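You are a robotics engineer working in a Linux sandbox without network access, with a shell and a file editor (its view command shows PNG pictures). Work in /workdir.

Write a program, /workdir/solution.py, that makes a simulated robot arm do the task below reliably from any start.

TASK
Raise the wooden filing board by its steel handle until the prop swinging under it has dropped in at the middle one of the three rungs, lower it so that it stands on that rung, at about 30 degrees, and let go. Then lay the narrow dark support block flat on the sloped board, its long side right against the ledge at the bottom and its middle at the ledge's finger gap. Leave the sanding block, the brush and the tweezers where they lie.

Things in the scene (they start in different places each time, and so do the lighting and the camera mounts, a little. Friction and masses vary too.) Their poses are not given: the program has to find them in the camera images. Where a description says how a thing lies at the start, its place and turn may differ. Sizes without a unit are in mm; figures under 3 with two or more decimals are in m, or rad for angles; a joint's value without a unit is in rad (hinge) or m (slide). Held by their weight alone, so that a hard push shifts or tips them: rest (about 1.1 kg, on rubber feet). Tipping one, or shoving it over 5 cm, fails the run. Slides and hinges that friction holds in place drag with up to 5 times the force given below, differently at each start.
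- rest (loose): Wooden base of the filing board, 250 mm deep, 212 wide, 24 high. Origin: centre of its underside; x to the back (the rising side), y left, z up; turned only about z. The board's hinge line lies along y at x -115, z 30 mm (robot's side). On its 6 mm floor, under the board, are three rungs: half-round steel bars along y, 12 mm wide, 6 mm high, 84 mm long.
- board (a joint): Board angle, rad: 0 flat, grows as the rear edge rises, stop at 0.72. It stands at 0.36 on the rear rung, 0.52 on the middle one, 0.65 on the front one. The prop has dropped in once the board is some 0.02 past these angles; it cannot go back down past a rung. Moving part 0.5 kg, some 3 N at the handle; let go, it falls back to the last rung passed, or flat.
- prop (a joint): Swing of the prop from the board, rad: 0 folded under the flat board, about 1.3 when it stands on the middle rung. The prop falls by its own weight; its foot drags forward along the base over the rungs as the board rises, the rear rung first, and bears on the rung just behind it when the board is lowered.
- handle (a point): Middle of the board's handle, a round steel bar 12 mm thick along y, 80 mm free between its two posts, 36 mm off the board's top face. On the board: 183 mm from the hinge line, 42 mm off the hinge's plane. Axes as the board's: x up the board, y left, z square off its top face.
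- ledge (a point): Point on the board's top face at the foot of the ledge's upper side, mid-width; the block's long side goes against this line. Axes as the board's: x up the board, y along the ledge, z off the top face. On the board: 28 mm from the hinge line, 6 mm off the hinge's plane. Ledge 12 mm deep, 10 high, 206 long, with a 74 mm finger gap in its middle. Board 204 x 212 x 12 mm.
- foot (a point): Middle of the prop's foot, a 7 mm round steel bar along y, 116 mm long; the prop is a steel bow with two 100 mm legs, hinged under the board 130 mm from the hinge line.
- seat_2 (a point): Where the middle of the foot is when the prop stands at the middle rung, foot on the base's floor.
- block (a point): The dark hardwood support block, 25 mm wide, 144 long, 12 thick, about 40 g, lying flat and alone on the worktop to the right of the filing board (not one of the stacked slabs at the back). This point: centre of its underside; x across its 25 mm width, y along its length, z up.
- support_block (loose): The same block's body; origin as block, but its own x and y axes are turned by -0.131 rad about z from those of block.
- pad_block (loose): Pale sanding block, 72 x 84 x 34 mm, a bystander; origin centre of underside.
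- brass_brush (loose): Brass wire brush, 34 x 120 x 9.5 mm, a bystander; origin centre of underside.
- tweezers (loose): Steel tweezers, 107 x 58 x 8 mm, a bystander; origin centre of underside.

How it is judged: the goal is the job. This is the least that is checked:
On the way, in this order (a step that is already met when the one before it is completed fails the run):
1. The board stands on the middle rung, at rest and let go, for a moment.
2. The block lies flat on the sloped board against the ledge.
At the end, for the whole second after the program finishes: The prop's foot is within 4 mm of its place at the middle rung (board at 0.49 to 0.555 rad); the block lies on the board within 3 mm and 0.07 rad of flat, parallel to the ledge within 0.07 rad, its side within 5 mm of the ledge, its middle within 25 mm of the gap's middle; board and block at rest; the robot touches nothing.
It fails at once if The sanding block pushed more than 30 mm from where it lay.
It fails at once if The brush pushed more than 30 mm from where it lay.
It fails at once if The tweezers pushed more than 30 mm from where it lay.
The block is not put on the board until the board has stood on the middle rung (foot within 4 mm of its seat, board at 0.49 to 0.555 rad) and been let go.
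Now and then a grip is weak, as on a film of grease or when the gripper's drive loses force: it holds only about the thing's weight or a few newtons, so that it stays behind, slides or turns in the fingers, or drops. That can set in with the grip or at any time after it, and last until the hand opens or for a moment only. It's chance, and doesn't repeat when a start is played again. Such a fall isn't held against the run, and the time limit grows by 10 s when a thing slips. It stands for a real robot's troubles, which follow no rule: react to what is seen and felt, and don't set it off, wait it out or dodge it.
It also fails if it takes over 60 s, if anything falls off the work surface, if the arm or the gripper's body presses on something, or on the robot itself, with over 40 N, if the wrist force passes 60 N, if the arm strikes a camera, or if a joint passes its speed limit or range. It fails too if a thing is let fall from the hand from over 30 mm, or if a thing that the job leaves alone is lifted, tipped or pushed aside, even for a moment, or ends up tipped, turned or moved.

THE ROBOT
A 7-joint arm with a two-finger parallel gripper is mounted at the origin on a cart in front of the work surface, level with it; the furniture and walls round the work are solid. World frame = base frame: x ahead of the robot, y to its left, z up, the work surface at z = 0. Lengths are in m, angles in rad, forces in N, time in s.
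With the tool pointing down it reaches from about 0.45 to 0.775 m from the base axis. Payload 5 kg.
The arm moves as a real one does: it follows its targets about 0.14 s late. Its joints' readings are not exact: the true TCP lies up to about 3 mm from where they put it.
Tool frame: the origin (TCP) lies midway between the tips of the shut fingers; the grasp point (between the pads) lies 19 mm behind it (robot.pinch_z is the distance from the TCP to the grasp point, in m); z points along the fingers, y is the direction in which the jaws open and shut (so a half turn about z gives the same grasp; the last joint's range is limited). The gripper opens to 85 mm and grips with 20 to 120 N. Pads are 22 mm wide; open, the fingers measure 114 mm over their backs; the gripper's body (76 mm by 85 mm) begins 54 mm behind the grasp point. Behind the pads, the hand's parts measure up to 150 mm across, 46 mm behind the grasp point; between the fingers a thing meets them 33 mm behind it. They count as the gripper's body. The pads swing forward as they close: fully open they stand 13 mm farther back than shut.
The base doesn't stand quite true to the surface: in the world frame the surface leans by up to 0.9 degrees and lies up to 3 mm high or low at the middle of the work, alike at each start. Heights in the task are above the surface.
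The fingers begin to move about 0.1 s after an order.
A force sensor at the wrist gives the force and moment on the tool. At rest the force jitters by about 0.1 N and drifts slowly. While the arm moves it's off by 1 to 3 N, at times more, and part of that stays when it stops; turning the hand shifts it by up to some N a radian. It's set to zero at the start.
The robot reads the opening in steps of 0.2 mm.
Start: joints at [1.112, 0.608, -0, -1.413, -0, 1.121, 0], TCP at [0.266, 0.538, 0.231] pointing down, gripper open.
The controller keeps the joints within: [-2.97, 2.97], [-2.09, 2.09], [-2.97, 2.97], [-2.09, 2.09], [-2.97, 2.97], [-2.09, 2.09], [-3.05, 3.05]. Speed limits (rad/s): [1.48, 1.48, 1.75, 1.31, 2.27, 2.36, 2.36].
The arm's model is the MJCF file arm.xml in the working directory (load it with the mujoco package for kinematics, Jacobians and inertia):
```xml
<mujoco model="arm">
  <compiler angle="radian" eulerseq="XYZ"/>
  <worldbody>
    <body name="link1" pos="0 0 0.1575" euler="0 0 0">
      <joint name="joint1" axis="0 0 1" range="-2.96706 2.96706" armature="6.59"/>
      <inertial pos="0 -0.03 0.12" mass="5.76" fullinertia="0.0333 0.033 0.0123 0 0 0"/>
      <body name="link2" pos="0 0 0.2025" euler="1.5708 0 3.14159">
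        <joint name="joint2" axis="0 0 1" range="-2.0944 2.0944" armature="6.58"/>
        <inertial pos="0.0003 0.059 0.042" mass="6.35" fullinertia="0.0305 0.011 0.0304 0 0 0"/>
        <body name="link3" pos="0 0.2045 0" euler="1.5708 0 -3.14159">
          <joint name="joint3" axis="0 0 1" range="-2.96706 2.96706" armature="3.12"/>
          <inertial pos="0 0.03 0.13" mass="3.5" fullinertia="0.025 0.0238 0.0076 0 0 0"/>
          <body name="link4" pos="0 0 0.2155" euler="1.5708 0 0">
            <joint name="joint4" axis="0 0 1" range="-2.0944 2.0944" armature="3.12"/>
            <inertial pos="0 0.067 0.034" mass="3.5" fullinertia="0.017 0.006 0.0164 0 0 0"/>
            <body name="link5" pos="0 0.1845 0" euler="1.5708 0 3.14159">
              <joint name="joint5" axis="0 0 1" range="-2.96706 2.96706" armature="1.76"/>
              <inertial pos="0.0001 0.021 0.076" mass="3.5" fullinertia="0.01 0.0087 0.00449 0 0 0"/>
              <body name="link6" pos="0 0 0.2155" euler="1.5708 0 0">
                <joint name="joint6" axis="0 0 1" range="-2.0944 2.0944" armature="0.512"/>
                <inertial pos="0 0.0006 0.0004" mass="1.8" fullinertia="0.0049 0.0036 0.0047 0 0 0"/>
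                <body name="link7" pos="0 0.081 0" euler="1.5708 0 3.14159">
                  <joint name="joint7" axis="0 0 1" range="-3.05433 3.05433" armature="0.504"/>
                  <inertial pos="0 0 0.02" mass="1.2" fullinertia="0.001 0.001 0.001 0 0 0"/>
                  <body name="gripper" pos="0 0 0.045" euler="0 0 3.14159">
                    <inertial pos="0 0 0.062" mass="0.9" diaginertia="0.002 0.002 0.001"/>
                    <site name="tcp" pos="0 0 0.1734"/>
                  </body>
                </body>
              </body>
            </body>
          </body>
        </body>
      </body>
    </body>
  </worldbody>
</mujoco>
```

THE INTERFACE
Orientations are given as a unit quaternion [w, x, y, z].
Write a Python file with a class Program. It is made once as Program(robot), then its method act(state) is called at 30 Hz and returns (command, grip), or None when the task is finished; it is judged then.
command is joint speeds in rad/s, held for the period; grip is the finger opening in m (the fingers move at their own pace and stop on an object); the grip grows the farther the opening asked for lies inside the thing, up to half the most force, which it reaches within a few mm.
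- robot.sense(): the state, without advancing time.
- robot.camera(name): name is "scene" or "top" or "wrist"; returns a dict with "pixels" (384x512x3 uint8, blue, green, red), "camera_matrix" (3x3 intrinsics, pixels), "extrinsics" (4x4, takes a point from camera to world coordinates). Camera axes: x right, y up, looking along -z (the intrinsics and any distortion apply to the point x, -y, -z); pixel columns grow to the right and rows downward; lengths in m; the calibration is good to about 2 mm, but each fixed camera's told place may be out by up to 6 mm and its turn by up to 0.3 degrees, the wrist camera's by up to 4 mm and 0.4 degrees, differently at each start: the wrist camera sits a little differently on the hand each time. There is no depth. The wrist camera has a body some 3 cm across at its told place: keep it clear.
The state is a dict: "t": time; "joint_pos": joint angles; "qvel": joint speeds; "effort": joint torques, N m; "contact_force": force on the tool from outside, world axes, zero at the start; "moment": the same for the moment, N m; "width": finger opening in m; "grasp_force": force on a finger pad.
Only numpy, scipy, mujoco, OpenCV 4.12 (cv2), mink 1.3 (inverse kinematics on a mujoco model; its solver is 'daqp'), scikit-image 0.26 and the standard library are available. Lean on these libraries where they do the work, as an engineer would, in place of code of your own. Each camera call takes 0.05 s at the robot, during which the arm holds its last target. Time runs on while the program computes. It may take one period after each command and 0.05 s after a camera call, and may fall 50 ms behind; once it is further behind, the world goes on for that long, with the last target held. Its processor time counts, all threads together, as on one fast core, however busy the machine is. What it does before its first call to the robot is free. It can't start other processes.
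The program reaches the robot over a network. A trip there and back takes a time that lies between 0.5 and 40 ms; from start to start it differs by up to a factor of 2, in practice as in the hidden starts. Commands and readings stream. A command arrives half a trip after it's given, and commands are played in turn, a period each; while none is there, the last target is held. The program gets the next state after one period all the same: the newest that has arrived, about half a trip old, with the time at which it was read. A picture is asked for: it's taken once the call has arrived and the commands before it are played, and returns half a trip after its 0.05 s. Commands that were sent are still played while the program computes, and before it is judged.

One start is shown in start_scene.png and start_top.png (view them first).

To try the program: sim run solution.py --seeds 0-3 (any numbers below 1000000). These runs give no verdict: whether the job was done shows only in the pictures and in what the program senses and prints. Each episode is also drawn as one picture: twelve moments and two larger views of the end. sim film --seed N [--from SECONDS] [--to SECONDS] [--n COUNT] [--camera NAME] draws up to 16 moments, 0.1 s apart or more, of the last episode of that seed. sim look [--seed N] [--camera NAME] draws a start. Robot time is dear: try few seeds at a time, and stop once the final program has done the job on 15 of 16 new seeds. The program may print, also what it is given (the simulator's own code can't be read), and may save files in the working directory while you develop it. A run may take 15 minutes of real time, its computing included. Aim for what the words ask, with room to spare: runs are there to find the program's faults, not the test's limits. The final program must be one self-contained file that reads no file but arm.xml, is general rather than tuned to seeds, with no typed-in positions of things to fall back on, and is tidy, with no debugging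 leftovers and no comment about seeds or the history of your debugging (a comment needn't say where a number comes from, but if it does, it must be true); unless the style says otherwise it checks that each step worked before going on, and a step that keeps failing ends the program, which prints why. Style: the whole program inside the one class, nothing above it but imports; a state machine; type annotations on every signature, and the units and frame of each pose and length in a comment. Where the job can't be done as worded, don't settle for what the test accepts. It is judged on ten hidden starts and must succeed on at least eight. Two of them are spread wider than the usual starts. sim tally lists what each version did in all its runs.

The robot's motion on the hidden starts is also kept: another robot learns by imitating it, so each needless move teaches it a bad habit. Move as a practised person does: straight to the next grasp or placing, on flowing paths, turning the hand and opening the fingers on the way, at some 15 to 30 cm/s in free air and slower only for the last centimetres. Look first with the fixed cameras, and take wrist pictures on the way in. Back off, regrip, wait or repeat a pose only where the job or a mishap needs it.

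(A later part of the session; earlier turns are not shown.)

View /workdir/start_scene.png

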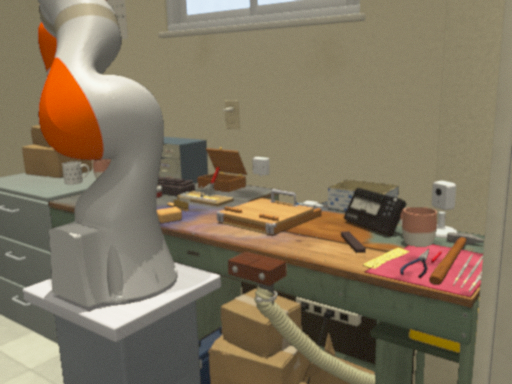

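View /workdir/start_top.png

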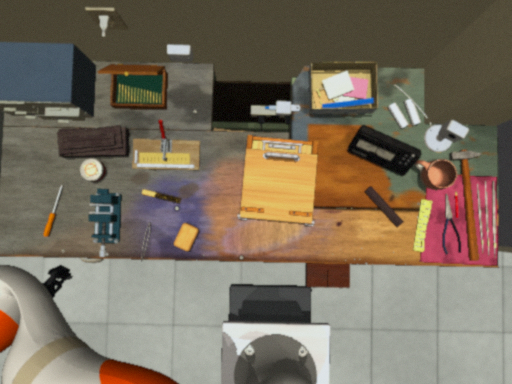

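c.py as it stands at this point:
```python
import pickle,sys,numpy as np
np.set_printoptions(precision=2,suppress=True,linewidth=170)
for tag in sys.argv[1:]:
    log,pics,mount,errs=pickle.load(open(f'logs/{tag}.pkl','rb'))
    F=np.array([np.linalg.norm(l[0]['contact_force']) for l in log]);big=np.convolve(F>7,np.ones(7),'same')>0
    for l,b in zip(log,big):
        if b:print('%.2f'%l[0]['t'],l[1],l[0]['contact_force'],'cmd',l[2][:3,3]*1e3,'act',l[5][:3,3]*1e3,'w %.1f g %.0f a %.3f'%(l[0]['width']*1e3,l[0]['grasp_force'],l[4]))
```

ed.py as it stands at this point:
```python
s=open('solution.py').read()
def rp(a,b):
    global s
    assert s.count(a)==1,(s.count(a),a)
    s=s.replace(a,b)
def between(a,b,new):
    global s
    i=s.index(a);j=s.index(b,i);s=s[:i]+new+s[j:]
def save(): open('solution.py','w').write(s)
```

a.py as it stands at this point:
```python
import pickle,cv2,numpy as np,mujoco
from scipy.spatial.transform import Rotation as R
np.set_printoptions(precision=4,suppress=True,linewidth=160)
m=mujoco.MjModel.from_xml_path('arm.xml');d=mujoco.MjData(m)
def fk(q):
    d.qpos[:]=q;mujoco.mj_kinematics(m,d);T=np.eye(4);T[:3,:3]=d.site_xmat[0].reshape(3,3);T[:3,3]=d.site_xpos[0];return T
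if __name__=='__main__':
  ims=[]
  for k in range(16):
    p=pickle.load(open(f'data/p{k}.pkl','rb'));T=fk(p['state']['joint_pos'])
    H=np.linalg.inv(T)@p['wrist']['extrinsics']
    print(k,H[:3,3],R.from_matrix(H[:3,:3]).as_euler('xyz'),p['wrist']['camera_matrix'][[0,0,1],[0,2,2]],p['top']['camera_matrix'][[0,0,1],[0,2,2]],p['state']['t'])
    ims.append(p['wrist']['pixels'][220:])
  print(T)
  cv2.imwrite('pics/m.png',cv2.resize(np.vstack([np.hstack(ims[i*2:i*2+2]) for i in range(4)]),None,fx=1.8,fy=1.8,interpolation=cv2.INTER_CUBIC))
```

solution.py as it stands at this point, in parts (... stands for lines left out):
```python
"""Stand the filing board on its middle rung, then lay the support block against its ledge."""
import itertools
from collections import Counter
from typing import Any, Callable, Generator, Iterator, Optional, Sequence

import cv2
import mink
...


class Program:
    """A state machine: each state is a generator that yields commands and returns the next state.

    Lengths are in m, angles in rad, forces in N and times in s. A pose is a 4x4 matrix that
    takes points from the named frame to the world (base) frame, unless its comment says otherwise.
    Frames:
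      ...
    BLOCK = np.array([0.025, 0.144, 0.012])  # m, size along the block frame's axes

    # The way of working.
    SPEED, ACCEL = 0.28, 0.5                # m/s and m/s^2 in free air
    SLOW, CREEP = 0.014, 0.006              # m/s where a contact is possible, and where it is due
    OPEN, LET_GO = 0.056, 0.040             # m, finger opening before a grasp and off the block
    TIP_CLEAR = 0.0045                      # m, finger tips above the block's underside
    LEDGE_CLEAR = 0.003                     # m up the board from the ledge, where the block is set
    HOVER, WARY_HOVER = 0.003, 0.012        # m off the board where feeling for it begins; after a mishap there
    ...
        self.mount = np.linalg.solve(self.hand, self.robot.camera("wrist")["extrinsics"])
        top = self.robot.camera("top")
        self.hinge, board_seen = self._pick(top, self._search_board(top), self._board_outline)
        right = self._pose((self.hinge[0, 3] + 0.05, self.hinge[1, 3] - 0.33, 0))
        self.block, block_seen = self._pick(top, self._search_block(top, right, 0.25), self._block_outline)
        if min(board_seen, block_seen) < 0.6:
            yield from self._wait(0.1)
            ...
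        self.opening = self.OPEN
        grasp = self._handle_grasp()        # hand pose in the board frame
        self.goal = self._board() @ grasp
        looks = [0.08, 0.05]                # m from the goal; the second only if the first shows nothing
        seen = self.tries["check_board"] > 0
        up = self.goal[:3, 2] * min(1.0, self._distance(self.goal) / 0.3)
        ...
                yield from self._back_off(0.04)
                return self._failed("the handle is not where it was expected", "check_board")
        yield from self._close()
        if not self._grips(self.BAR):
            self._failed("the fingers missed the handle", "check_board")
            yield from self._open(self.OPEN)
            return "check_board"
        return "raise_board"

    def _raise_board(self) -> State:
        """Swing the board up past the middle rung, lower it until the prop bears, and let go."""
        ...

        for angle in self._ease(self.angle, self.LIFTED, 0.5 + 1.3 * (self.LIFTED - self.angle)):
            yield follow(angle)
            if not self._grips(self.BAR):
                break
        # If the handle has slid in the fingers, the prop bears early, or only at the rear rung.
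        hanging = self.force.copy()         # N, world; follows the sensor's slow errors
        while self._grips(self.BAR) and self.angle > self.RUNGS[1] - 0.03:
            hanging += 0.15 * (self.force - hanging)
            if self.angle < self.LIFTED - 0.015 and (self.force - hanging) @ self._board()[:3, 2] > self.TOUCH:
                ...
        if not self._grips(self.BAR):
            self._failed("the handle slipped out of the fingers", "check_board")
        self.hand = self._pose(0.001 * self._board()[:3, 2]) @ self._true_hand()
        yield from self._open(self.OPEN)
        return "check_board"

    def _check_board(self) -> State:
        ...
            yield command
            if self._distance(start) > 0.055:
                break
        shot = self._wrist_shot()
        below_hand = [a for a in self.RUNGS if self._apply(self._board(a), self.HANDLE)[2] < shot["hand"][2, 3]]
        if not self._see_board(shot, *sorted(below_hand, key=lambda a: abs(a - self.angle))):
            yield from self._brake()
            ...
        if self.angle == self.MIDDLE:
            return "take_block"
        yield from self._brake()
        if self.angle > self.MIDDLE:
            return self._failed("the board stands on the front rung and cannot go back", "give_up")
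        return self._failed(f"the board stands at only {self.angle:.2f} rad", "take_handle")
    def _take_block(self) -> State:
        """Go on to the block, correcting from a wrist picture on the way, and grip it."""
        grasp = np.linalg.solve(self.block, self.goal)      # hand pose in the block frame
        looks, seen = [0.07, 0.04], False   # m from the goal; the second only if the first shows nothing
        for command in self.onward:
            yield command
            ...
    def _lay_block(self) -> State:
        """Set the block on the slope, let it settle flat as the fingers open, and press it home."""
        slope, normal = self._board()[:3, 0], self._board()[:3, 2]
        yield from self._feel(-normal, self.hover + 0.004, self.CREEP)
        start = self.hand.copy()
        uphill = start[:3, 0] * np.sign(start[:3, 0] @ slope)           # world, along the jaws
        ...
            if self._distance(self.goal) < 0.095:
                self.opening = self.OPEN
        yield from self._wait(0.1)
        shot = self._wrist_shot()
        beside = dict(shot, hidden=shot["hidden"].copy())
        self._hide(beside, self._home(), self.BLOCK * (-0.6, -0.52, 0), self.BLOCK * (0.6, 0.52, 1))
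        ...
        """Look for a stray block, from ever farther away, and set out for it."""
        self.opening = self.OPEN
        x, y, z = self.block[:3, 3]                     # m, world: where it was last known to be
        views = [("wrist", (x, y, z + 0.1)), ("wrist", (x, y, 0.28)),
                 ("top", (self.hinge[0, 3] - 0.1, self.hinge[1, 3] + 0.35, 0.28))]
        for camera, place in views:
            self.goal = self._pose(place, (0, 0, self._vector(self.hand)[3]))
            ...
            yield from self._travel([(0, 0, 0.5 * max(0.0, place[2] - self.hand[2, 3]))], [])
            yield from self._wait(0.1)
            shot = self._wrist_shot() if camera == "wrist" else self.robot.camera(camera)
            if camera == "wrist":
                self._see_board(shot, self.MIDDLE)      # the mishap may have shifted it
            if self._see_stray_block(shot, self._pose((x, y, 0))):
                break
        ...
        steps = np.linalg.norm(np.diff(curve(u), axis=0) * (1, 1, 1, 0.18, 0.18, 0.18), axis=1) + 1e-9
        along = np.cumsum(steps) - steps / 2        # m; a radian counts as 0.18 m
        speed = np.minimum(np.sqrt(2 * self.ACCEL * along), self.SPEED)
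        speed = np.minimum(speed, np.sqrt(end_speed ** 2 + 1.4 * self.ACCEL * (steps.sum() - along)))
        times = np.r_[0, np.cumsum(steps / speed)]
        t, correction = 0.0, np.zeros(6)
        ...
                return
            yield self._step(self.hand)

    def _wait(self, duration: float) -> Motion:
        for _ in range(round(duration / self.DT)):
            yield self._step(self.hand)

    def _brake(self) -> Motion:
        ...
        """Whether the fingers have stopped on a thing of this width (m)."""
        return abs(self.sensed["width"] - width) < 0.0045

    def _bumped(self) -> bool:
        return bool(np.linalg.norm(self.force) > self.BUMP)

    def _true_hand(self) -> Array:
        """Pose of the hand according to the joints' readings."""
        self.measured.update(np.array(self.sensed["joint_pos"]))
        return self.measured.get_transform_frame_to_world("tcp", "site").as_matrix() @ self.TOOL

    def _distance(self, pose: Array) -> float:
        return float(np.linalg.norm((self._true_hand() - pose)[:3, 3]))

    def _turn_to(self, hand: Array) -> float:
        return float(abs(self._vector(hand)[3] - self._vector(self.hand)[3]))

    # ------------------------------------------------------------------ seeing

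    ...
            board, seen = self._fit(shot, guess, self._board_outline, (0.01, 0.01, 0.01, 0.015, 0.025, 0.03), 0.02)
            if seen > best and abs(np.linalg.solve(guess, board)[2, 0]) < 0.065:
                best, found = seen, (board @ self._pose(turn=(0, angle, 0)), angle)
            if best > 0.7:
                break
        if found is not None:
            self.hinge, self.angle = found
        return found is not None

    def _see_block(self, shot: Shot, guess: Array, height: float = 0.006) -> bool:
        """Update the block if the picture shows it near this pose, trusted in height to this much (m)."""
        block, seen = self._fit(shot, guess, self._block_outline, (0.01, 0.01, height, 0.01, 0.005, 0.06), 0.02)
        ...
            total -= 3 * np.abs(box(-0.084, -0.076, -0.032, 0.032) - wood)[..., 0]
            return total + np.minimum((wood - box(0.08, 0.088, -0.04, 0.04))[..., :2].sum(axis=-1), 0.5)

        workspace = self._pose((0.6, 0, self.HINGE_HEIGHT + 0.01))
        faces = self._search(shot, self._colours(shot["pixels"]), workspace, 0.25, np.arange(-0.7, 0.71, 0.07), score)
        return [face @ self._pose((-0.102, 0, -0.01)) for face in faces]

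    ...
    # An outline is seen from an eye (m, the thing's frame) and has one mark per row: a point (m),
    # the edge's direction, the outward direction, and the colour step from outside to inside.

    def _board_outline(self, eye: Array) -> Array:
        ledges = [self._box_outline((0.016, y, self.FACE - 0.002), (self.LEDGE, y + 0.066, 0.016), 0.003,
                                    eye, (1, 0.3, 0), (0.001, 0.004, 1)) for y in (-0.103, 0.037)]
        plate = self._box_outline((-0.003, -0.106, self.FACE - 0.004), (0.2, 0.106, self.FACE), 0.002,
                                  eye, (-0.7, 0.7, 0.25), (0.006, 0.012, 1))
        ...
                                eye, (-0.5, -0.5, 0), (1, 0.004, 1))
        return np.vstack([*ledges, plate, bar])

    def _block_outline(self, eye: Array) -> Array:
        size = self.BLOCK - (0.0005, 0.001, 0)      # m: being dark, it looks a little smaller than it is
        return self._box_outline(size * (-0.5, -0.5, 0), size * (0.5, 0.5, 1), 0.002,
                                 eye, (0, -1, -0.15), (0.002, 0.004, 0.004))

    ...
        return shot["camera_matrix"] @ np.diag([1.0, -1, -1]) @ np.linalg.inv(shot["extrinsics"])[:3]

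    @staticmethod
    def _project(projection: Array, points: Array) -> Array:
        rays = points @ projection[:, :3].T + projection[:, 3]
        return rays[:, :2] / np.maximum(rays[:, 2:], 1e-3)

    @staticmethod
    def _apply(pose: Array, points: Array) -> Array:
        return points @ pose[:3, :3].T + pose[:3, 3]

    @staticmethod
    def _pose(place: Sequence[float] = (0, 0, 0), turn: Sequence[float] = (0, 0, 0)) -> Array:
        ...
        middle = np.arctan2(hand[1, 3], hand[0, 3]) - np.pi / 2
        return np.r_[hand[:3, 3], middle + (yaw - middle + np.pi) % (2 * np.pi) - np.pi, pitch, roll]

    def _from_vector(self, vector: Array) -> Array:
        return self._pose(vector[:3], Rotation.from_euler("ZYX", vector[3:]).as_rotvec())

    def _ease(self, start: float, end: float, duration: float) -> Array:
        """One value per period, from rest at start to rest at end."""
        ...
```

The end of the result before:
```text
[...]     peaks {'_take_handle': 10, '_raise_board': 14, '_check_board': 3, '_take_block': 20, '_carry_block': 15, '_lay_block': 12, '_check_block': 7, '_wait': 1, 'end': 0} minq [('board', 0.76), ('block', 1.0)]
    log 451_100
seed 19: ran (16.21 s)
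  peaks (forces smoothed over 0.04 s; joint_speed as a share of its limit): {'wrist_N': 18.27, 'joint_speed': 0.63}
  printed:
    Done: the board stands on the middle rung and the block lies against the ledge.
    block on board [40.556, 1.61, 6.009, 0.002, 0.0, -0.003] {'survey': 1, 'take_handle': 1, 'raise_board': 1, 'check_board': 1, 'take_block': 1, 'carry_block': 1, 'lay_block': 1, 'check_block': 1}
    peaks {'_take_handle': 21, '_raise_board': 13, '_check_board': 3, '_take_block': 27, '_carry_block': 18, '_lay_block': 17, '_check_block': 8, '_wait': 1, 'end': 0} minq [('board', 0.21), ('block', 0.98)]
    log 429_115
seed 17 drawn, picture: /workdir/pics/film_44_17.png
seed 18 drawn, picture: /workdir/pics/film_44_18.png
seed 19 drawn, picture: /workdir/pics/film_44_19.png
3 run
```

```bash
cd /workdir; python3 rep.py 431_122 | grep board_outline; python3 rep.py 429_115; python3 c.py 429_115 | grep handle
```

View /workdir/pics/r.png

```text
 0.00               _board_outline  0.91 [431.555 122.711  30.069  -0.185   0.      0.   ] d [-0.325  0.901  0.069  0.025  0.     0.   ]
 2.62 _take_handle  _board_outline  0.48 [429.29  118.444  32.002  -0.186   0.034  -0.016] d [-1.443 -4.61   1.933 -0.001  0.034 -0.016]
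 2.82 _take_handle  _board_outline  0.82 [428.785 119.786  32.396  -0.186   0.038  -0.004] d [-2.186 -3.384  2.327 -0.002  0.038 -0.004]
 7.38 _check_board  _board_outline  0.74 [430.561 119.738  34.676  -0.201   0.015   0.012] d [ 2.612  0.273  1.208 -0.021 -0.024  0.007]
15.72 _check_block  _board_outline  0.93 [431.089 120.875  31.954  -0.188   0.016   0.01 ] d [-1.072  1.186 -2.535  0.013  0.001  0.004]
mount [[-3.2, -1.1, 1.2], [-3.2, -1.2, 1.2], [-3.1, -1.1, 1.2], [-3.2, -1.1, 1.5]]
 0.00               _board_outline  0.89 [429.344 115.77   30.018  -0.176  -0.      0.   ] d [-1.04   1.652  0.018  0.034 -0.     0.   ]
 0.00               _block_outline  0.98 [ 423.767 -134.449   -0.025    2.564    0.      -0.   ] d [ 0.349 -4.599 -0.025 -0.046  0.    -0.   ]
 2.67 _take_handle  _board_outline  0.71 [423.197 110.425  32.029  -0.188   0.034   0.008] d [-5.114 -6.34   2.011 -0.011  0.034  0.008]
 7.33 _check_board  _board_outline  0.63 [423.26  111.357  33.107  -0.188   0.023   0.021] d [ 0.401  0.936  0.998 -0.006 -0.01   0.011]
 7.33 _check_board  _board_outline  0.64 [423.359 111.385  33.146  -0.187   0.022   0.021] d [ 0.625  0.983  0.917 -0.006  0.118  0.011]
 7.33 _check_board  _board_outline  0.68 [423.081 111.405  33.136  -0.189   0.026   0.019] d [ 0.072  0.95   1.136 -0.007 -0.168  0.01 ]
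 7.33 _check_board  _board_outline  0.21 [407.177 101.217  16.843  -0.19   -0.     -0.003] d [-13.504 -12.161 -15.549  -0.003  -0.034  -0.011]
 8.51 _take_block   _block_outline  1.00 [ 416.876 -141.552   -3.593    2.543   -0.001   -0.007] d [ 1.892  9.714 -3.568 -0.02  -0.001 -0.007]
10.96 _carry_block  _block_outline  1.00 [450.199  71.363 110.389   2.894   0.118  -0.035] d [-0.103 -0.473  2.248 -0.001 -0.    -0.016]
14.60 _check_block  _board_outline  0.82 [423.717 109.544  32.055  -0.187   0.033   0.019] d [ 0.209 -1.717 -1.269  0.001  0.01  -0.001]
14.60 _check_block  _block_outline  1.00 [456.389 104.496  56.356  -0.196  -0.486   0.017] d [ 0.056  1.61   0.009  0.002  0.    -0.003]
3.59 _take_handle [-0.14  0.12  0.1 ] cmd [599.1   76.85  49.89] act [599.11  76.86  49.95] w 26.5 g 0 a 0.000
3.62 _take_handle [-0.12  0.16 -0.02] cmd [599.1   76.85  49.89] act [599.09  76.85  49.93] w 21.4 g 0 a 0.000
3.66 _take_handle [-0.02  0.24  0.02] cmd [599.1   76.85  49.89] act [599.09  76.85  49.92] w 16.5 g 0 a 0.000
3.69 _take_handle [-17.82   2.15  11.13] cmd [599.03  76.85  49.93] act [598.95  76.86  49.94] w 11.6 g 9 a 0.000
3.73 _take_handle [-3.53 -0.29  7.82] cmd [599.    76.85  49.98] act [598.94  76.87  50.1 ] w 10.3 g 58 a 0.000
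3.76 _take_handle [-3.3  -0.08  7.3 ] cmd [599.    76.85  50.03] act [598.94  76.86  50.12] w 10.3 g 58 a 0.000
```

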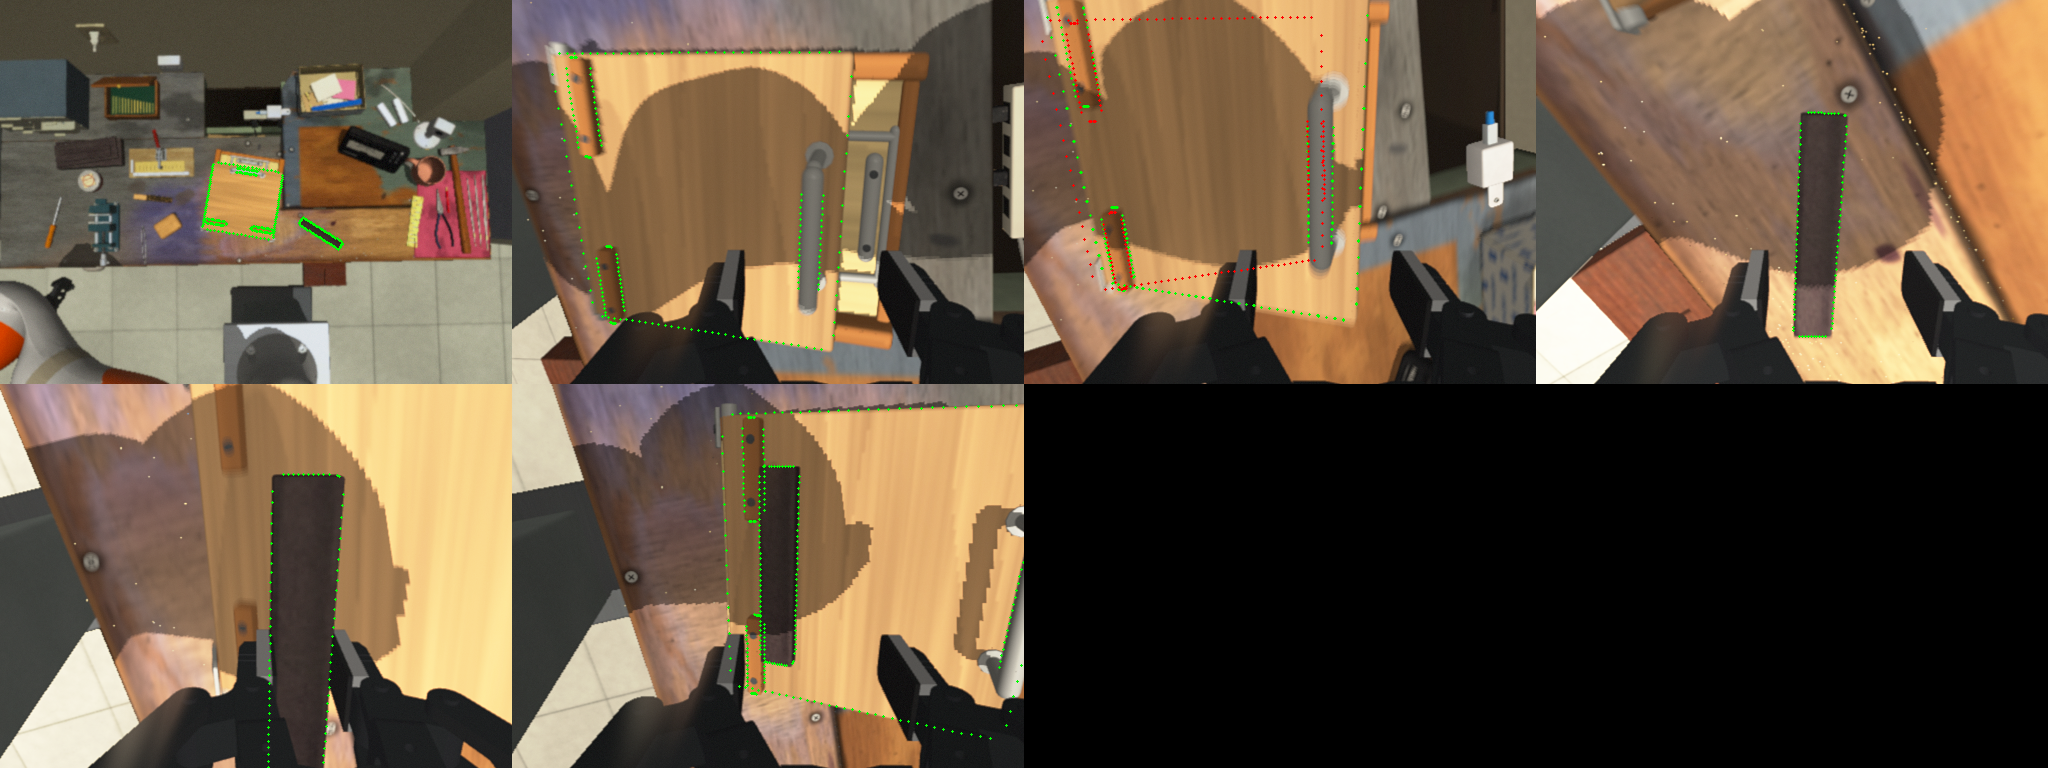

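```bash
cd /workdir; python3 - <<'E'
from ed import *
rp('"""Stand the filing board on its middle rung, then lay the support block against its ledge."""\n','')
rp('''    """A state machine: each state is a generator that yields commands and returns the next state.

''','''    """Stand the filing board on its middle rung, then lay the support block against its ledge.

    A state machine: each state is a generator that yields commands and returns the next state.

''')
rp("TIP_CLEAR = 0.0045","TIP_CLEAR = 0.0055")
rp("    SPEED, ACCEL = 0.28, 0.5                # m/s and m/s^2 in free air","    SPEED, ACCEL, DECEL = 0.28, 0.5, 0.28   # m/s, m/s^2 and m/s^2 in free air")
rp("1.4 * self.ACCEL *","2 * self.DECEL *")
rp("looks = [0.08, 0.05] ","looks = [0.07, 0.045]")
rp("[0.07, 0.04], False  ","[0.06, 0.035], False ")
rp("if best > 0.7:","if best > 0.62:")
rp("self.hover + 0.004","self.hover + 0.005")
between("        shot = self._wrist_shot()\n        below_hand","        if self.angle > self.MIDDLE:",'''        seen = self._see_rung()
        if seen and self.angle == self.MIDDLE:
            return "take_block"
        yield from self._brake()
        if not seen:                        # try a picture without motion blur
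            yield from self._wait(0.2)
            if not self._see_rung():
                return self._failed("the wrist camera does not show the board", "check_board")
        if self.angle == self.MIDDLE:
            self.onward = self._travel([(0, 0, 0.03)], [0.18 * up, 0.11 * up])
            return "take_block"
''')
rp("    def _see_block(",'''    def _see_rung(self) -> bool:
        """Update the board from a wrist picture taken above its handle, whichever rung it stands on."""
        shot = self._wrist_shot()
        below_hand = [a for a in self.RUNGS if self._apply(self._board(a), self.HANDLE)[2] < shot["hand"][2, 3]]
        return self._see_board(shot, *sorted(below_hand, key=lambda a: abs(a - self.angle)))

    def _see_block(''')
rp("""            if camera == "wrist":
                self._see_board(shot, self.MIDDLE)      # the mishap may have shifted it""","""            if camera == "wrist" and self.hover == self.WARY_HOVER:
                self._see_board(shot, self.MIDDLE)      # a regrasp on the board may have shifted it""")
rp("""            self._failed("the fingers missed the handle", "check_board")
            yield from self._open(self.OPEN)
            return "check_board"
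""","""            yield from self._open(self.OPEN)
            return self._failed("the fingers missed the handle", "check_board")
""")
rp("""        if not self._grips(self.BAR):
            self._failed("the handle slipped out of the fingers", "check_board")
        self.hand = self._pose(0.001 * self._board()[:3, 2]) @ self._true_hand()
        yield from self._open(self.OPEN)
        return "check_board"
""","""        kept = self._grips(self.BAR)
        self.hand = self._pose(0.001 * self._board()[:3, 2]) @ self._true_hand()
        yield from self._open(self.OPEN)
        return "check_board" if kept else self._failed("the handle slipped out of the fingers", "check_board")
""")
rp("self.hinge[1, 3] - 0.33, 0))\n","self.hinge[1, 3] - 0.35, 0))    # the search's middle\n")
rp("(top, right, 0.25)","(top, right, 0.3)")
rp("""self.HINGE_HEIGHT + 0.01))
""","""self.HINGE_HEIGHT + 0.01))     # middle of the arm's reach, at ledge height
""")
rp("workspace, 0.25,","workspace, 0.3,")
rp("""        views = [("wrist", (x, y, z + 0.1)), ("wrist", (x, y, 0.28)),
""","""        views = [("wrist", (x, y, z + 0.1)), ("wrist", (x, y, 0.28)),   # camera; TCP (m, world)
""")
rp("    def _wait(self, duration: float) -> Motion:\n",'    def _wait(self, duration: float) -> Motion:\n        """Hold the hand still for this long (s)."""\n')
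rp("    def _bumped(self) -> bool:\n",'    def _bumped(self) -> bool:\n        """Whether the hand presses on something harder than a move in free air explains."""\n')
rp("    def _distance(self, pose: Array) -> float:\n",'    def _distance(self, pose: Array) -> float:\n        """How far (m) the TCP is from this pose\'s origin."""\n')
rp("    def _turn_to(self, hand: Array) -> float:\n",'    def _turn_to(self, hand: Array) -> float:\n        """How far (rad) the hand has to turn about the vertical to take this pose."""\n')
rp("    def _board_outline(self, eye: Array) -> Array:\n",'    def _board_outline(self, eye: Array) -> Array:\n        """The two halves of the ledge, the top face and the handle\'s bar (m, board frame)."""\n')
rp("    def _block_outline(self, eye: Array) -> Array:\n",'    def _block_outline(self, eye: Array) -> Array:\n        """The block\'s silhouette (m, block frame)."""\n')
rp("    def _project(projection: Array, points: Array) -> Array:\n",'    def _project(projection: Array, points: Array) -> Array:\n        """Pixels of points (m) given in the frame that the projection starts from."""\n')
rp("    def _apply(pose: Array, points: Array) -> Array:\n",'    def _apply(pose: Array, points: Array) -> Array:\n        """Points (m) taken from a pose\'s own frame to the frame it is given in."""\n')
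rp("    def _from_vector(self, vector: Array) -> Array:\n",'    def _from_vector(self, vector: Array) -> Array:\n        """The hand pose that such a vector stands for."""\n')
save()
E
python3 off.py | head -16 | cut -c1-90; python3 clear.py; awk 'length>120' solution.py; sed -n '/moving and feeling/,$p' solution.py
```

```text
0 [431.78   99.98   -0.197] [ 448.244 -113.668    0.273] 0.27 [0.92, 0.96] [0. 0.] [-0.197
1 [433.023  66.445   0.179] [ 478.829 -260.714    1.735] 0.24 [0.93, 1.0] [0. 0.] [-2.963 
2 [448.508 117.007  -0.165] [ 451.654 -203.242    0.372] 0.21 [0.93, 1.0] [0. 0.] [-0.165 
3 [454.918 -28.533   0.036] [ 402.183 -219.005    0.016] 0.23 [0.94, 1.0] [0. 0.] [ 0.036 
4 [431.58   62.471  -0.169] [ 449.26  -170.434    2.117] 0.21 [0.91, 1.0] [0. 0.] [-0.169 
5 [457.843  21.642  -0.084] [ 404.023 -296.182    0.873] 0.22 [0.94, 1.0] [0. 0.] [3.058 0
6 [419.642  34.766  -0.046] [ 403.601 -277.559    0.292] 0.2 [0.95, 1.0] [0. 0.] [-0.046 -
7 [437.18   95.943  -0.107] [ 510.174 -318.547    1.905] 0.21 [0.92, 1.0] [0. 0.] [-0.107 
8 [477.548  33.058   0.114] [ 505.103 -295.434    0.558] 0.21 [0.93, 1.0] [0. 0.] [ 0.114 
9 [483.338  28.865   0.105] [ 466.096 -159.883    1.709] 0.23 [0.9, 0.99] [0. 0.] [ 0.105 
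10 [444.21   68.747  -0.141] [ 527.117 -236.428    2.61 ] 0.22 [0.92, 1.0] [0. 0.] [-0.141
11 [431.199 120.149  -0.19 ] [ 428.556 -225.265    2.029] 0.25 [0.93, 1.0] [0. 0.] [-0.19 
12 [437.606 118.295  -0.136] [ 467.697 -202.884    2.42 ] 0.23 [0.91, 1.0] [0. 0.] [-0.136
13 [460.75   83.725  -0.095] [ 463.952 -215.022    3.096] 0.25 [0.95, 1.0] [0. 0.] [-0.095
14 [426.171  73.177   0.146] [ 517.463 -147.202    2.071] 0.23 [0.95, 0.95] [0. 0.] [ 0.14
15 [431.514 122.661  -0.184] [ 485.713 -186.473    1.018] 0.23 [0.91, 1.0] [0. 0.] [2.957 
0 [0.0219 0.     2.8    0.     0.     2.2667 0.0082 0.     2.1667 0.0144 0.     1.9    0.0014 1.     0.05   0.     0.     0.    ]
5 [0.0219 0.     3.     0.     0.     2.2667 0.0169 0.     2.2667 0.0167 0.     1.9667 0.0015 1.     0.05   0.     0.     0.08  ]
50 [0.022  0.     3.3    0.     0.     2.2667 0.0169 0.     2.6    0.0229 0.     2.2667 0.0065 1.     0.1    0.     0.     0.32  ]
100 [0.022  0.     3.7667 0.     0.0008 2.2667 0.0169 0.0001 3.6    0.039  0.007  3.2333 0.0183 3.     0.18   0.     0.02   0.54  ]
    # ------------------------------------------------------------------ moving and feeling

    def _step(self, hand: Array) -> Command:
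        """The command that takes the targets to this hand pose within one period."""
        before = self.target.q
        self.tcp_task.set_target(mink.SE3.from_matrix(hand @ self.TOOL))
        for _ in range(2):
            velocity = mink.solve_ik(self.target, [self.tcp_task, self.elbow_task], self.DT, "daqp",
                                     damping=1e-5, limits=self.limits)
            self.target.integrate_inplace(velocity, self.DT)
        speeds = (self.target.q - before) / self.DT
        self.pace = 1 / max(1.0, np.max(np.abs(speeds) / self.JOINT_SPEED))
        self.target.update(before + self.pace * speeds * self.DT)
        self.drift, self.hand = hand[:3, 3] - self.hand[:3, 3], hand
        return self.pace * speeds, self.opening

    def _curve(self, leave: Sequence[Any], arrive: Sequence[Any]) -> BPoly:
        """Bezier curve of hand pose vectors from here to self.goal.

        Its inner control points are offsets (m, world) from the start and from the goal.
        """
        start, end = self._vector(self.hand), self._vector(self.goal)
        controls = [start, *(start + np.r_[p, 0, 0, 0] for p in leave),
                    *(end + np.r_[p, 0, 0, 0] for p in arrive), end]
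        return BPoly(np.array(controls)[:, None], [0, 1])

    def _travel(self, leave: Sequence[Any], arrive: Sequence[Any], end_speed: float = 0.0) -> Motion:
        """Move along one curve to self.goal, which may be corrected on the way; end_speed is in m/s."""
        curve, planned = self._curve(leave, arrive), self._vector(self.goal)
        u = np.linspace(0, 1, 400)
        steps = np.linalg.norm(np.diff(curve(u), axis=0) * (1, 1, 1, 0.18, 0.18, 0.18), axis=1) + 1e-9
        along = np.cumsum(steps) - steps / 2        # m; a radian counts as 0.18 m
        speed = np.minimum(np.sqrt(2 * self.ACCEL * along), self.SPEED)
        speed = np.minimum(speed, np.sqrt(end_speed ** 2 + 2 * self.DECEL * (steps.sum() - along)))
        times = np.r_[0, np.cumsum(steps / speed)]
        t, correction = 0.0, np.zeros(6)
        while t < times[-1]:
            t += self.DT * self.pace
            share = max(0.15, self.DT / max(times[-1] - t, self.DT))
            correction += share * (self._vector(self.goal) - planned - correction)
            yield self._step(self._from_vector(curve(np.interp(t, times, u)) + correction))

    def _feel(self, direction: Array, limit: float, speed: float) -> Motion:
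        """Go along a world direction at this speed (m/s) until something resists, or by limit (m)."""
        free = self.force.copy()
        moves = int(limit / (speed * self.DT))
        for i in range(moves + 4):      # the last periods let the arm catch up
            yield self._step(self._pose(direction * speed * self.DT * (i < moves)) @ self.hand)
            if (free - self.force) @ direction > self.TOUCH:
                lead = (self.hand - self._true_hand())[:3, 3] @ direction   # m, of the targets
                yield self._step(self._pose(-(lead + 0.001) * direction) @ self.hand)
                return

    def _close(self) -> Motion:
        """Shut the fingers until they stop, yielding to whatever pushes on them."""
        self.opening = 0.0
        free, widths = self.force.copy(), [self.sensed["width"]]
        while len(widths) < 45 and (len(widths) < 10 or widths[-3] - widths[-1] > 0.0008):
            yield self._step(self._pose(self._give(self.force - free)) @ self.hand)
            widths.append(self.sensed["width"])

    def _open(self, opening: float) -> Motion:
        """Start opening the fingers to this width (m) and wait until they are nearly there."""
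        self.opening = opening
        for _ in range(30):
            if self.sensed["width"] > opening - 0.025:
                return
            yield self._step(self.hand)

    def _wait(self, duration: float) -> Motion:
        """Hold the hand still for this long (s)."""
        for _ in range(round(duration / self.DT)):
            yield self._step(self.hand)

    def _brake(self) -> Motion:
        """Come smoothly to rest from a travel that is cut short."""
        drift = self.drift.copy()
        for share in (0.8, 0.6, 0.4, 0.2):
            yield self._step(self._pose(share * drift) @ self.hand)

    def _back_off(self, distance: float) -> Motion:
        """Drop the targets' lead over the arm and rise by this distance (m)."""
        self.hand = self._true_hand()
        self.goal = self._pose((0, 0, distance)) @ self.hand
        yield from self._travel([], [])

    def _give(self, force: Array) -> Array:
        """How far (m, world) to yield in one period to a force (N, world) beyond the sensor's error."""
        return 3e-4 * self.DT * (force - np.clip(force, -3.0, 3.0))

    def _look_is_due(self, looks: list[float]) -> bool:
        """Whether the hand has come within the next of these distances (m) of its goal; uses it up."""
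        due = bool(looks) and self._distance(self.goal) < looks[0]
        if due:
            looks.pop(0)
        return due

    def _grips(self, width: float) -> bool:
        """Whether the fingers have stopped on a thing of this width (m)."""
        return abs(self.sensed["width"] - width) < 0.0045

    def _bumped(self) -> bool:
        """Whether the hand presses on something harder than a move in free air explains."""
        return bool(np.linalg.norm(self.force) > self.BUMP)

    def _true_hand(self) -> Array:
        """Pose of the hand according to the joints' readings."""
        self.measured.update(np.array(self.sensed["joint_pos"]))
        return self.measured.get_transform_frame_to_world("tcp", "site").as_matrix() @ self.TOOL

    def _distance(self, pose: Array) -> float:
        """How far (m) the TCP is from this pose's origin."""
        return float(np.linalg.norm((self._true_hand() - pose)[:3, 3]))

    def _turn_to(self, hand: Array) -> float:
        """How far (rad) the hand has to turn about the vertical to take this pose."""
        return float(abs(self._vector(hand)[3] - self._vector(self.hand)[3]))

    # ------------------------------------------------------------------ seeing

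    def _wrist_shot(self) -> Shot:
        """A wrist picture, its camera place corrected by where the finger pads appear in it."""
        shot = dict(self.robot.camera("wrist"))
        width = self.sensed["width"]
        hand = shot["extrinsics"] @ np.linalg.inv(self.mount)
        if abs(width - self.OPEN) < 0.001 and self.opening == self.OPEN and len(self.mount_errors) < 5:
            pads, seen = self._fit(shot, hand, lambda eye: self._pad_outline(eye, width),
                                   (0.003, 0.003, 0.003, 1e-4, 1e-4, 1e-4), 0.006)
            if seen > 0.7:
                self.mount_errors.append(np.linalg.solve(hand, pads)[:3, 3])
        error = np.median(self.mount_errors, axis=0) if self.mount_errors else np.zeros(3)
        shot["extrinsics"] = hand @ self._pose(-error) @ self.mount
        shot["hand"] = hand
        shot["hidden"] = np.zeros(shot["pixels"].shape[:2], np.uint8)
        shot["hidden"][-35:] = 1            # the gripper's body
        back = self._pad_setback(width)
        for side, (x0, x1, y, z0, z1) in itertools.product((-1, 1), [    # m, hand frame: pad, finger, links
                (-0.001, 0.009, 0.012, -0.001, 0.04), (0, 0.017, 0.015, 0.012, 0.045),
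                (-0.008, 0.03, 0.02, 0.04, 0.06)]):
            self._hide(shot, hand, (side * (width / 2 + x0), -y, back + z0), (side * (width / 2 + x1), y, back + z1))
        return shot

    def _hide(self, shot: Shot, frame: Array, low: Sequence[float], high: Sequence[float]) -> None:
        """Mark the pixels covered by the box between two corners (m, in the frame with this pose)."""
        pixels = self._project(self._projection(shot) @ frame, np.array(list(itertools.product(*zip(low, high)))))
        cv2.fillConvexPoly(shot["hidden"], cv2.convexHull(pixels.astype(np.int32)), 1)

    def _pick(self, shot: Shot, guesses: list[Array], outline: Callable[[Array], Array]) -> tuple[Array, float]:
        """Pose and match of a thing that lies flat: the first guess that fits well, or else the best."""
        fits = []
        for guess in guesses:
            fits.append(self._fit(shot, guess, outline, (0.01, 0.01, 0.0005, 0.002, 0.002, 0.05), 0.008))
            if fits[-1][1] > 0.85:
                break
        return max(fits, key=lambda fit: fit[1])

    def _see_board(self, shot: Shot, *angles: float) -> bool:
        """Update the board if the picture shows it at one of these angles."""
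        best, found = 0.52, None
        for angle in angles:
            guess = self._board(angle)
            board, seen = self._fit(shot, guess, self._board_outline, (0.01, 0.01, 0.01, 0.015, 0.025, 0.03), 0.02)
            if seen > best and abs(np.linalg.solve(guess, board)[2, 0]) < 0.065:
                best, found = seen, (board @ self._pose(turn=(0, angle, 0)), angle)
            if best > 0.62:
                break
        if found is not None:
            self.hinge, self.angle = found
        return found is not None

    def _see_rung(self) -> bool:
        """Update the board from a wrist picture taken above its handle, whichever rung it stands on."""
        shot = self._wrist_shot()
        below_hand = [a for a in self.RUNGS if self._apply(self._board(a), self.HANDLE)[2] < shot["hand"][2, 3]]
        return self._see_board(shot, *sorted(below_hand, key=lambda a: abs(a - self.angle)))

    def _see_block(self, shot: Shot, guess: Array, height: float = 0.006) -> bool:
        """Update the block if the picture shows it near this pose, trusted in height to this much (m)."""
        block, seen = self._fit(shot, guess, self._block_outline, (0.01, 0.01, height, 0.01, 0.005, 0.06), 0.02)
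        if seen > 0.78:
            self.block = block
        return seen > 0.78

    def _see_held_block(self, shot: Shot) -> bool:
        """Update how the block sits in the fingers, where it can slide and turn between the pads."""
        for turn in (0.0, 0.25, -0.25, 0.5, -0.5):
            guess = shot["hand"] @ self._pose(turn=(turn, 0, 0)) @ self.held
            block, seen = self._fit(shot, guess, self._block_outline, (0.0005, 0.005, 0.003, 0.1, 0.005, 0.01), 0.012)
            held = np.linalg.solve(shot["hand"], block)
            pinched = np.linalg.solve(held, (0, 0, 0, 1))       # m, the TCP in the block frame
            if seen > 0.7 and abs(pinched[0]) < 0.002 and -0.01 < pinched[2] < self.BLOCK[2] + 0.003:
                self.held = held
                return True
        return False

    def _see_stray_block(self, shot: Shot, table: Array) -> bool:
        """Update the block if it is seen on the table around this pose or on the board, even leaning."""
        planes = ((table, 0.22), (self._board() @ self._pose((0.09, 0, self.FACE)), 0.12))
        ranks = itertools.zip_longest(*(self._search_block(shot, plane, reach) for plane, reach in planes))
        guesses = [(plane, guess) for rank in ranks for (plane, _), guess in zip(planes, rank) if guess is not None]
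        for lean in (0.0, 0.15, -0.15, 0.35, -0.35):
            raised = self._pose((0, 0, self.BLOCK[1] / 2 * abs(np.sin(lean))), (lean, 0, 0))
            for plane, guess in guesses[:2] if lean else guesses:
                block, seen = self._fit(shot, guess @ raised, self._block_outline,
                                        (0.01, 0.01, 0.006, 0.05, 0.005, 0.06), 0.02)
                ends = self._apply(np.linalg.solve(plane, block), np.outer((-0.5, 0.5), self.BLOCK * (0, 1, 0)))
                if seen > 0.8 and abs(ends[:, 2].min()) < 0.013:    # its lower end rests on that plane
                    self.block = block
                    return True
        return False

    def _search_board(self, shot: Shot) -> list[Array]:
        """Likely rough poses of the flat board: a bright face with two red-brown ledges and a grey handle."""
        def score(box: Callable[..., np.ndarray]) -> np.ndarray:    # m, from the middle of the face
            face = [box(x, x + 0.064, y, y + 0.096) for x in (-0.064, 0) for y in (-0.096, 0)]
            wood = np.mean(face, axis=0)
            total = np.min([part[..., 1] + part[..., 2] for part in face], axis=0)
            for y in (-0.1, 0.04):
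                ledge = box(-0.084, -0.076, y, y + 0.06) - wood
                total += 4 * np.minimum(ledge[..., 0], 0.2) + np.minimum(-ledge[..., 2], 0.4)
            total -= 3 * np.abs(box(-0.084, -0.076, -0.032, 0.032) - wood)[..., 0]
            return total + np.minimum((wood - box(0.08, 0.088, -0.04, 0.04))[..., :2].sum(axis=-1), 0.5)

        workspace = self._pose((0.6, 0, self.HINGE_HEIGHT + 0.01))     # middle of the arm's reach, at ledge height
        faces = self._search(shot, self._colours(shot["pixels"]), workspace, 0.3, np.arange(-0.7, 0.71, 0.07), score)
        return [face @ self._pose((-0.102, 0, -0.01)) for face in faces]

    def _search_block(self, shot: Shot, plane: Array, reach: float) -> list[Array]:
        """Likely rough poses of the block on a plane: a bar darker and duller than all round it."""
        def score(box: Callable[..., np.ndarray]) -> np.ndarray:    # m, block frame
            thirds = ((-0.068, -0.024), (-0.024, 0.02), (0.02, 0.068))
            inside = [box(-0.008, 0.008, *y) for y in thirds]
            steps = [box(x, x + 0.008, *y) - part for x in (-0.028, 0.02) for y, part in zip(thirds, inside)]
            steps += [box(-0.012, 0.012, -0.088, -0.08) - inside[0], box(-0.012, 0.012, 0.08, 0.088) - inside[2]]
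            steps = np.minimum(steps, 0.5)
            return steps.mean(axis=0) + 0.5 * steps.min(axis=0) - 0.3 * np.ptp(inside, axis=0)

        light = self._colours(shot["pixels"]) @ np.float32([0.2, 1.0, 0.35])
        if "hidden" in shot:
            light[shot["hidden"] > 0] = np.median(light) - 0.3
        top = self._pose((0, 0, self.BLOCK[2]))
        tops = self._search(shot, light, plane @ top, reach, np.arange(0, np.pi, 0.09), score)
        return [pose @ np.linalg.inv(top) for pose in tops]

    def _search(self, shot: Shot, image: Array, plane: Array, reach: float, yaws: Array,
                score: Callable[..., Array]) -> list[Array]:
        """The best few poses in a plane, within reach (m) of its origin; a score is made of box means."""
        cell, margin = 0.004, 28            # m; cells round the searched square
        cells = int(reach / cell)
        size, count = 2 * (cells + margin), 2 * cells + 1
        corner = -(size - 1) / 2 * cell
        grid = np.array([[0, cell, corner], [cell, 0, corner], [0, 0, 0], [0, 0, 1]])
        peaks = []
        for yaw in yaws:
            frame = plane @ self._pose(turn=(0, 0, yaw))
            flat = cv2.warpPerspective(image, self._projection(shot) @ frame @ grid, (size, size),
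                                       flags=cv2.INTER_LINEAR | cv2.WARP_INVERSE_MAP, borderMode=cv2.BORDER_REPLICATE)
            sums = cv2.integral(flat, sdepth=cv2.CV_32F)

            def box(*bounds: float) -> np.ndarray:
                x0, x1, y0, y1 = (margin + round(b / cell) for b in bounds)
                rows = sums[x1:x1 + count] - sums[x0:x0 + count]
                return (rows[:, y1:y1 + count] - rows[:, y0:y0 + count]) / ((x1 - x0) * (y1 - y0))

            scores = score(box)
            i, j = np.unravel_index(scores.argmax(), scores.shape)
            peaks.append((scores[i, j], frame @ self._pose(((i - cells) * cell, (j - cells) * cell, 0))))
        found: list[np.ndarray] = []
        for _, pose in sorted(peaks, key=lambda peak: -peak[0]):
            if all(np.linalg.norm((pose - other)[:3, 3]) > 0.03 for other in found):
                found.append(pose)
        return found[:3]

    def _fit(self, shot: Shot, guess: Array, outline: Callable[[Array], Array], spread: Sequence[float],
             reach: float) -> tuple[Array, float]:
        """Fit a thing's outline to the picture's edges; gives its pose and how well it matches.

        The match is the share of marks that lie on an edge; the worst part of the thing counts most.
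        spread is how far the guess is trusted along and about its own axes (m, rad); reach (m) is
        how far from it edges are sought.
        """
        projection, change = self._projection(shot), np.zeros(6)
        pose = guess
        for stage, tolerance in enumerate((3.5, 2.0, 1.0, 0.7)):     # pixels
            eye = np.linalg.solve(pose, shot["extrinsics"][:, 3])[:3]
            marks = outline(eye)
            sweep = reach * shot["camera_matrix"][0, 0] / np.linalg.norm(eye - marks[:, :3].mean(axis=0))
            visible, found, edges, normals = self._edges(shot, projection @ pose, marks,
                                                          0 if stage else int(sweep) + 2, 2 * tolerance + 0.5)
            if len(edges) < 12 or len(visible) < max(18, 0.3 * len(marks)):
                return guess, 0.0
            points = visible[found, :3]

            def misses(z: np.ndarray) -> np.ndarray:
                moved = guess @ self._pose(*np.split(z * spread, 2))
                return ((self._project(projection @ moved, points) - edges) * normals).sum(axis=1)

            def cost(z: np.ndarray) -> np.ndarray:
                miss = misses(z) / tolerance
                return np.r_[np.sign(miss) * tolerance * np.sqrt(np.log1p(miss ** 2)), z]

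            change = least_squares(cost, change, method="lm", max_nfev=50, xtol=1e-3, ftol=1e-3).x
            pose = guess @ self._pose(*np.split(change * spread, 2))
        found[found] = np.abs(misses(change)) < 1.5
        parts = [found[visible[:, 9] == colour] for colour in np.unique(visible[:, 9])]
        shares = [part.mean() for part in parts if len(part) >= 6]
        return pose, float(np.min(shares) + np.mean(shares)) / 2

    def _edges(self, shot: Shot, projection: Array, marks: Array, sweep: int,
               slack: float) -> tuple[Array, Array, Array, Array]:
        """Seek a colour edge across each outline mark, after shifting all by up to sweep pixels.

        Gives the marks in view, which of them have an edge, and those edges and their normals (pixels).
        """
        pixels = self._project(projection, marks[:, :3])
        height, width = shot["pixels"].shape[:2]
        visible = ((pixels > 4) & (pixels < (width - 5, height - 5))).all(axis=1)
        if "hidden" in shot:
            visible[visible] = shot["hidden"][tuple(pixels[visible, ::-1].astype(int).T)] == 0
        marks, pixels = marks[visible], pixels[visible]
        if not len(marks):
            return marks, visible[:0], pixels, pixels
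        along = self._project(projection, marks[:, :3] + 1e-3 * marks[:, 3:6]) - pixels
        along /= np.linalg.norm(along, axis=1, keepdims=True) + 1e-9
        outward = self._project(projection, marks[:, :3] + 1e-3 * marks[:, 6:9]) - pixels
        normals = along[:, ::-1] * (1, -1)
        normals *= np.sign((normals * outward).sum(axis=1, keepdims=True))

        offsets, rows = np.arange(-sweep - 6, sweep + 7), np.arange(len(marks))
        lines = pixels[:, None] + offsets[:, None] * normals[:, None]
        profiles = np.mean([cv2.remap(shot["pixels"], np.float32(lines + side * along[:, None]), None,
                                      cv2.INTER_LINEAR, borderMode=cv2.BORDER_REPLICATE)
                            for side in (-1.5, 0, 1.5)], axis=0)
        steps = -gaussian_filter1d((self._colours(profiles) * marks[:, None, 9:]).sum(axis=2), 1.0, order=1)
        expected = np.zeros(len(marks))
        if sweep:
            shifts = np.mgrid[-sweep:sweep:2, -sweep:sweep:2].reshape(2, -1).T
            shifts = shifts[np.linalg.norm(shifts, axis=1) <= sweep] @ normals.T
            votes = gaussian_filter1d(np.clip(steps, 0, 0.06), 2.5)
            expected = shifts[votes[rows, np.rint(shifts).astype(int) - offsets[0]].sum(axis=1).argmax()]
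        peak = (steps * np.exp(-0.5 * ((offsets - expected[:, None]) / slack) ** 2))[:, 2:-2].argmax(axis=1) + 2
        peak += np.argmax([steps[rows, peak + i] for i in (-1, 0, 1)], axis=0) - 1
        left, top, right = (steps[rows, peak + i] for i in (-1, 0, 1))
        offset = offsets[peak] + np.clip(0.5 * (left - right) / np.minimum(left - 2 * top + right, -1e-6), -1, 1)
        found = top > 0.01
        return marks, found, (pixels + offset[:, None] * normals)[found], normals[found]

    # An outline is seen from an eye (m, the thing's frame) and has one mark per row: a point (m),
    # the edge's direction, the outward direction, and the colour step from outside to inside.

    def _board_outline(self, eye: Array) -> Array:
        """The two halves of the ledge, the top face and the handle's bar (m, board frame)."""
        ledges = [self._box_outline((0.016, y, self.FACE - 0.002), (self.LEDGE, y + 0.066, 0.016), 0.003,
                                    eye, (1, 0.3, 0), (0.001, 0.004, 1)) for y in (-0.103, 0.037)]
        plate = self._box_outline((-0.003, -0.106, self.FACE - 0.004), (0.2, 0.106, self.FACE), 0.002,
                                  eye, (-0.7, 0.7, 0.25), (0.006, 0.012, 1))
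        half = np.array([self.BAR / 2, 0.04, self.BAR / 2])
        bar = self._box_outline(self.HANDLE - half, self.HANDLE + half, self.BAR / 2,
                                eye, (-0.5, -0.5, 0), (1, 0.004, 1))
        return np.vstack([*ledges, plate, bar])

    def _block_outline(self, eye: Array) -> Array:
        """The block's silhouette (m, block frame)."""
        size = self.BLOCK - (0.0005, 0.001, 0)      # m: being dark, it looks a little smaller than it is
        return self._box_outline(size * (-0.5, -0.5, 0), size * (0.5, 0.5, 1), 0.002,
                                 eye, (0, -1, -0.15), (0.002, 0.004, 0.004))

    def _pad_outline(self, eye: Array, width: float) -> Array:
        """The pads' tips in the hand frame at this opening (m), where they show against the scene."""
        tip, dark = self._pad_setback(width), (-0.3, -0.3, -0.25)
        corner = np.array([0, self.PAD_HALF - self.PAD_ROUND, tip + self.PAD_ROUND])
        rim = np.cross((1, 0, 0), corner - eye)
        rim /= np.linalg.norm(rim)
        marks = []
        for side in (-1, 1):
            inner, outer, inward = side * width / 2, side * (width / 2 + self.PAD_THICK), (-side, 0, 0)
            marks += [(x, *(corner + self.PAD_ROUND * rim)[1:], 1, 0, 0, *rim, *dark)
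                      for x in np.linspace(inner, outer, 10)[2:-2]]
            marks += [(inner, y, tip, 0, 1, 0, *inward, *dark) for y in np.linspace(-0.006, 0.006, 8)]
            marks += [(inner, -self.PAD_HALF, tip + z, 0, 0, 1, *inward, *dark) for z in np.linspace(0.006, 0.024, 8)]
            marks += [(outer, self.PAD_HALF, tip + z, 0, 0, 1, side, 0, 0, *dark) for z in np.linspace(0.006, 0.011, 4)]
        return np.array(marks)

    @staticmethod
    def _box_outline(low: Sequence[float], high: Sequence[float], radius: float, eye: Array,
                     colour: Sequence[float], spacing: Sequence[float]) -> Array:
        """Silhouette of a rounded box between two corners (m), with a mark spacing (m) for each axis."""
        core = np.array([np.add(low, radius), np.subtract(high, radius)])
        facing = np.array([eye < core[0], eye > core[1]])
        marks = []
        for k, a, b in itertools.product(range(3), (0, 1), (0, 1)):
            i, j = (k + 1) % 3, (k + 2) % 3
            count = int((core[1, k] - core[0, k]) / spacing[k])
            if facing[a, i] == facing[b, j] or count < 2:
                continue
            rows = np.zeros((count, 12))
            rows[:, i], rows[:, j], rows[:, 3 + k], rows[:, 9:] = core[a, i], core[b, j], 1, colour
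            rows[:, k] = np.linspace(core[0, k], core[1, k], count + 2)[1:-1]
            view = eye - rows[0, :3]
            outward = np.array([2 * a - 1, 2 * b - 1]) * np.abs(view[[j, i]]) / np.hypot(view[i], view[j])
            rows[:, [i, j]] += radius * outward
            rows[:, [6 + i, 6 + j]] = outward
            marks.append(rows)
        return np.vstack(marks)

    @staticmethod
    def _pad_setback(width: float) -> float:
        """How far (m) the pads' tips stand behind the TCP at this opening (m), as their links swing."""
        return float(0.0572 - np.sqrt(0.0575 ** 2 - (width / 2 - 0.0055) ** 2))

    @staticmethod
    def _colours(pixels: Array) -> Array:
        """Log red/green and log green/blue, which shadows leave alone, and log green."""
        blue, green, red = np.moveaxis(np.log(pixels.astype(np.float32) + 5), -1, 0)
        return np.stack([red - green, green - blue, green], axis=-1)

    # ------------------------------------------------------------------ geometry

    @staticmethod
    def _projection(shot: Shot) -> Array:
        """3x4 matrix from world points (m) to homogeneous pixels."""
        return shot["camera_matrix"] @ np.diag([1.0, -1, -1]) @ np.linalg.inv(shot["extrinsics"])[:3]

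    @staticmethod
    def _project(projection: Array, points: Array) -> Array:
        """Pixels of points (m) given in the frame that the projection starts from."""
        rays = points @ projection[:, :3].T + projection[:, 3]
        return rays[:, :2] / np.maximum(rays[:, 2:], 1e-3)

    @staticmethod
    def _apply(pose: Array, points: Array) -> Array:
        """Points (m) taken from a pose's own frame to the frame it is given in."""
        return points @ pose[:3, :3].T + pose[:3, 3]

    @staticmethod
    def _pose(place: Sequence[float] = (0, 0, 0), turn: Sequence[float] = (0, 0, 0)) -> Array:
        """Pose from a place (m) and a rotation vector (rad)."""
        pose = np.eye(4)
        pose[:3, :3], pose[:3, 3] = cv2.Rodrigues(np.array(turn, float))[0], place
        return pose

    @staticmethod
    def _vector(hand: Array) -> Array:
        """A hand pose as x, y, z (m, world), yaw, pitch, roll (rad); the yaw is in the last joint's range."""
        yaw, pitch, roll = Rotation.from_matrix(hand[:3, :3]).as_euler("ZYX")
        middle = np.arctan2(hand[1, 3], hand[0, 3]) - np.pi / 2
        return np.r_[hand[:3, 3], middle + (yaw - middle + np.pi) % (2 * np.pi) - np.pi, pitch, roll]

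    def _from_vector(self, vector: Array) -> Array:
        """The hand pose that such a vector stands for."""
        return self._pose(vector[:3], Rotation.from_euler("ZYX", vector[3:]).as_rotvec())

    def _ease(self, start: float, end: float, duration: float) -> Array:
        """One value per period, from rest at start to rest at end."""
        u = np.linspace(0, 1, round(duration / self.DT) + 1)[1:]
        return start + (end - start) * u * u * (3 - 2 * u)
```

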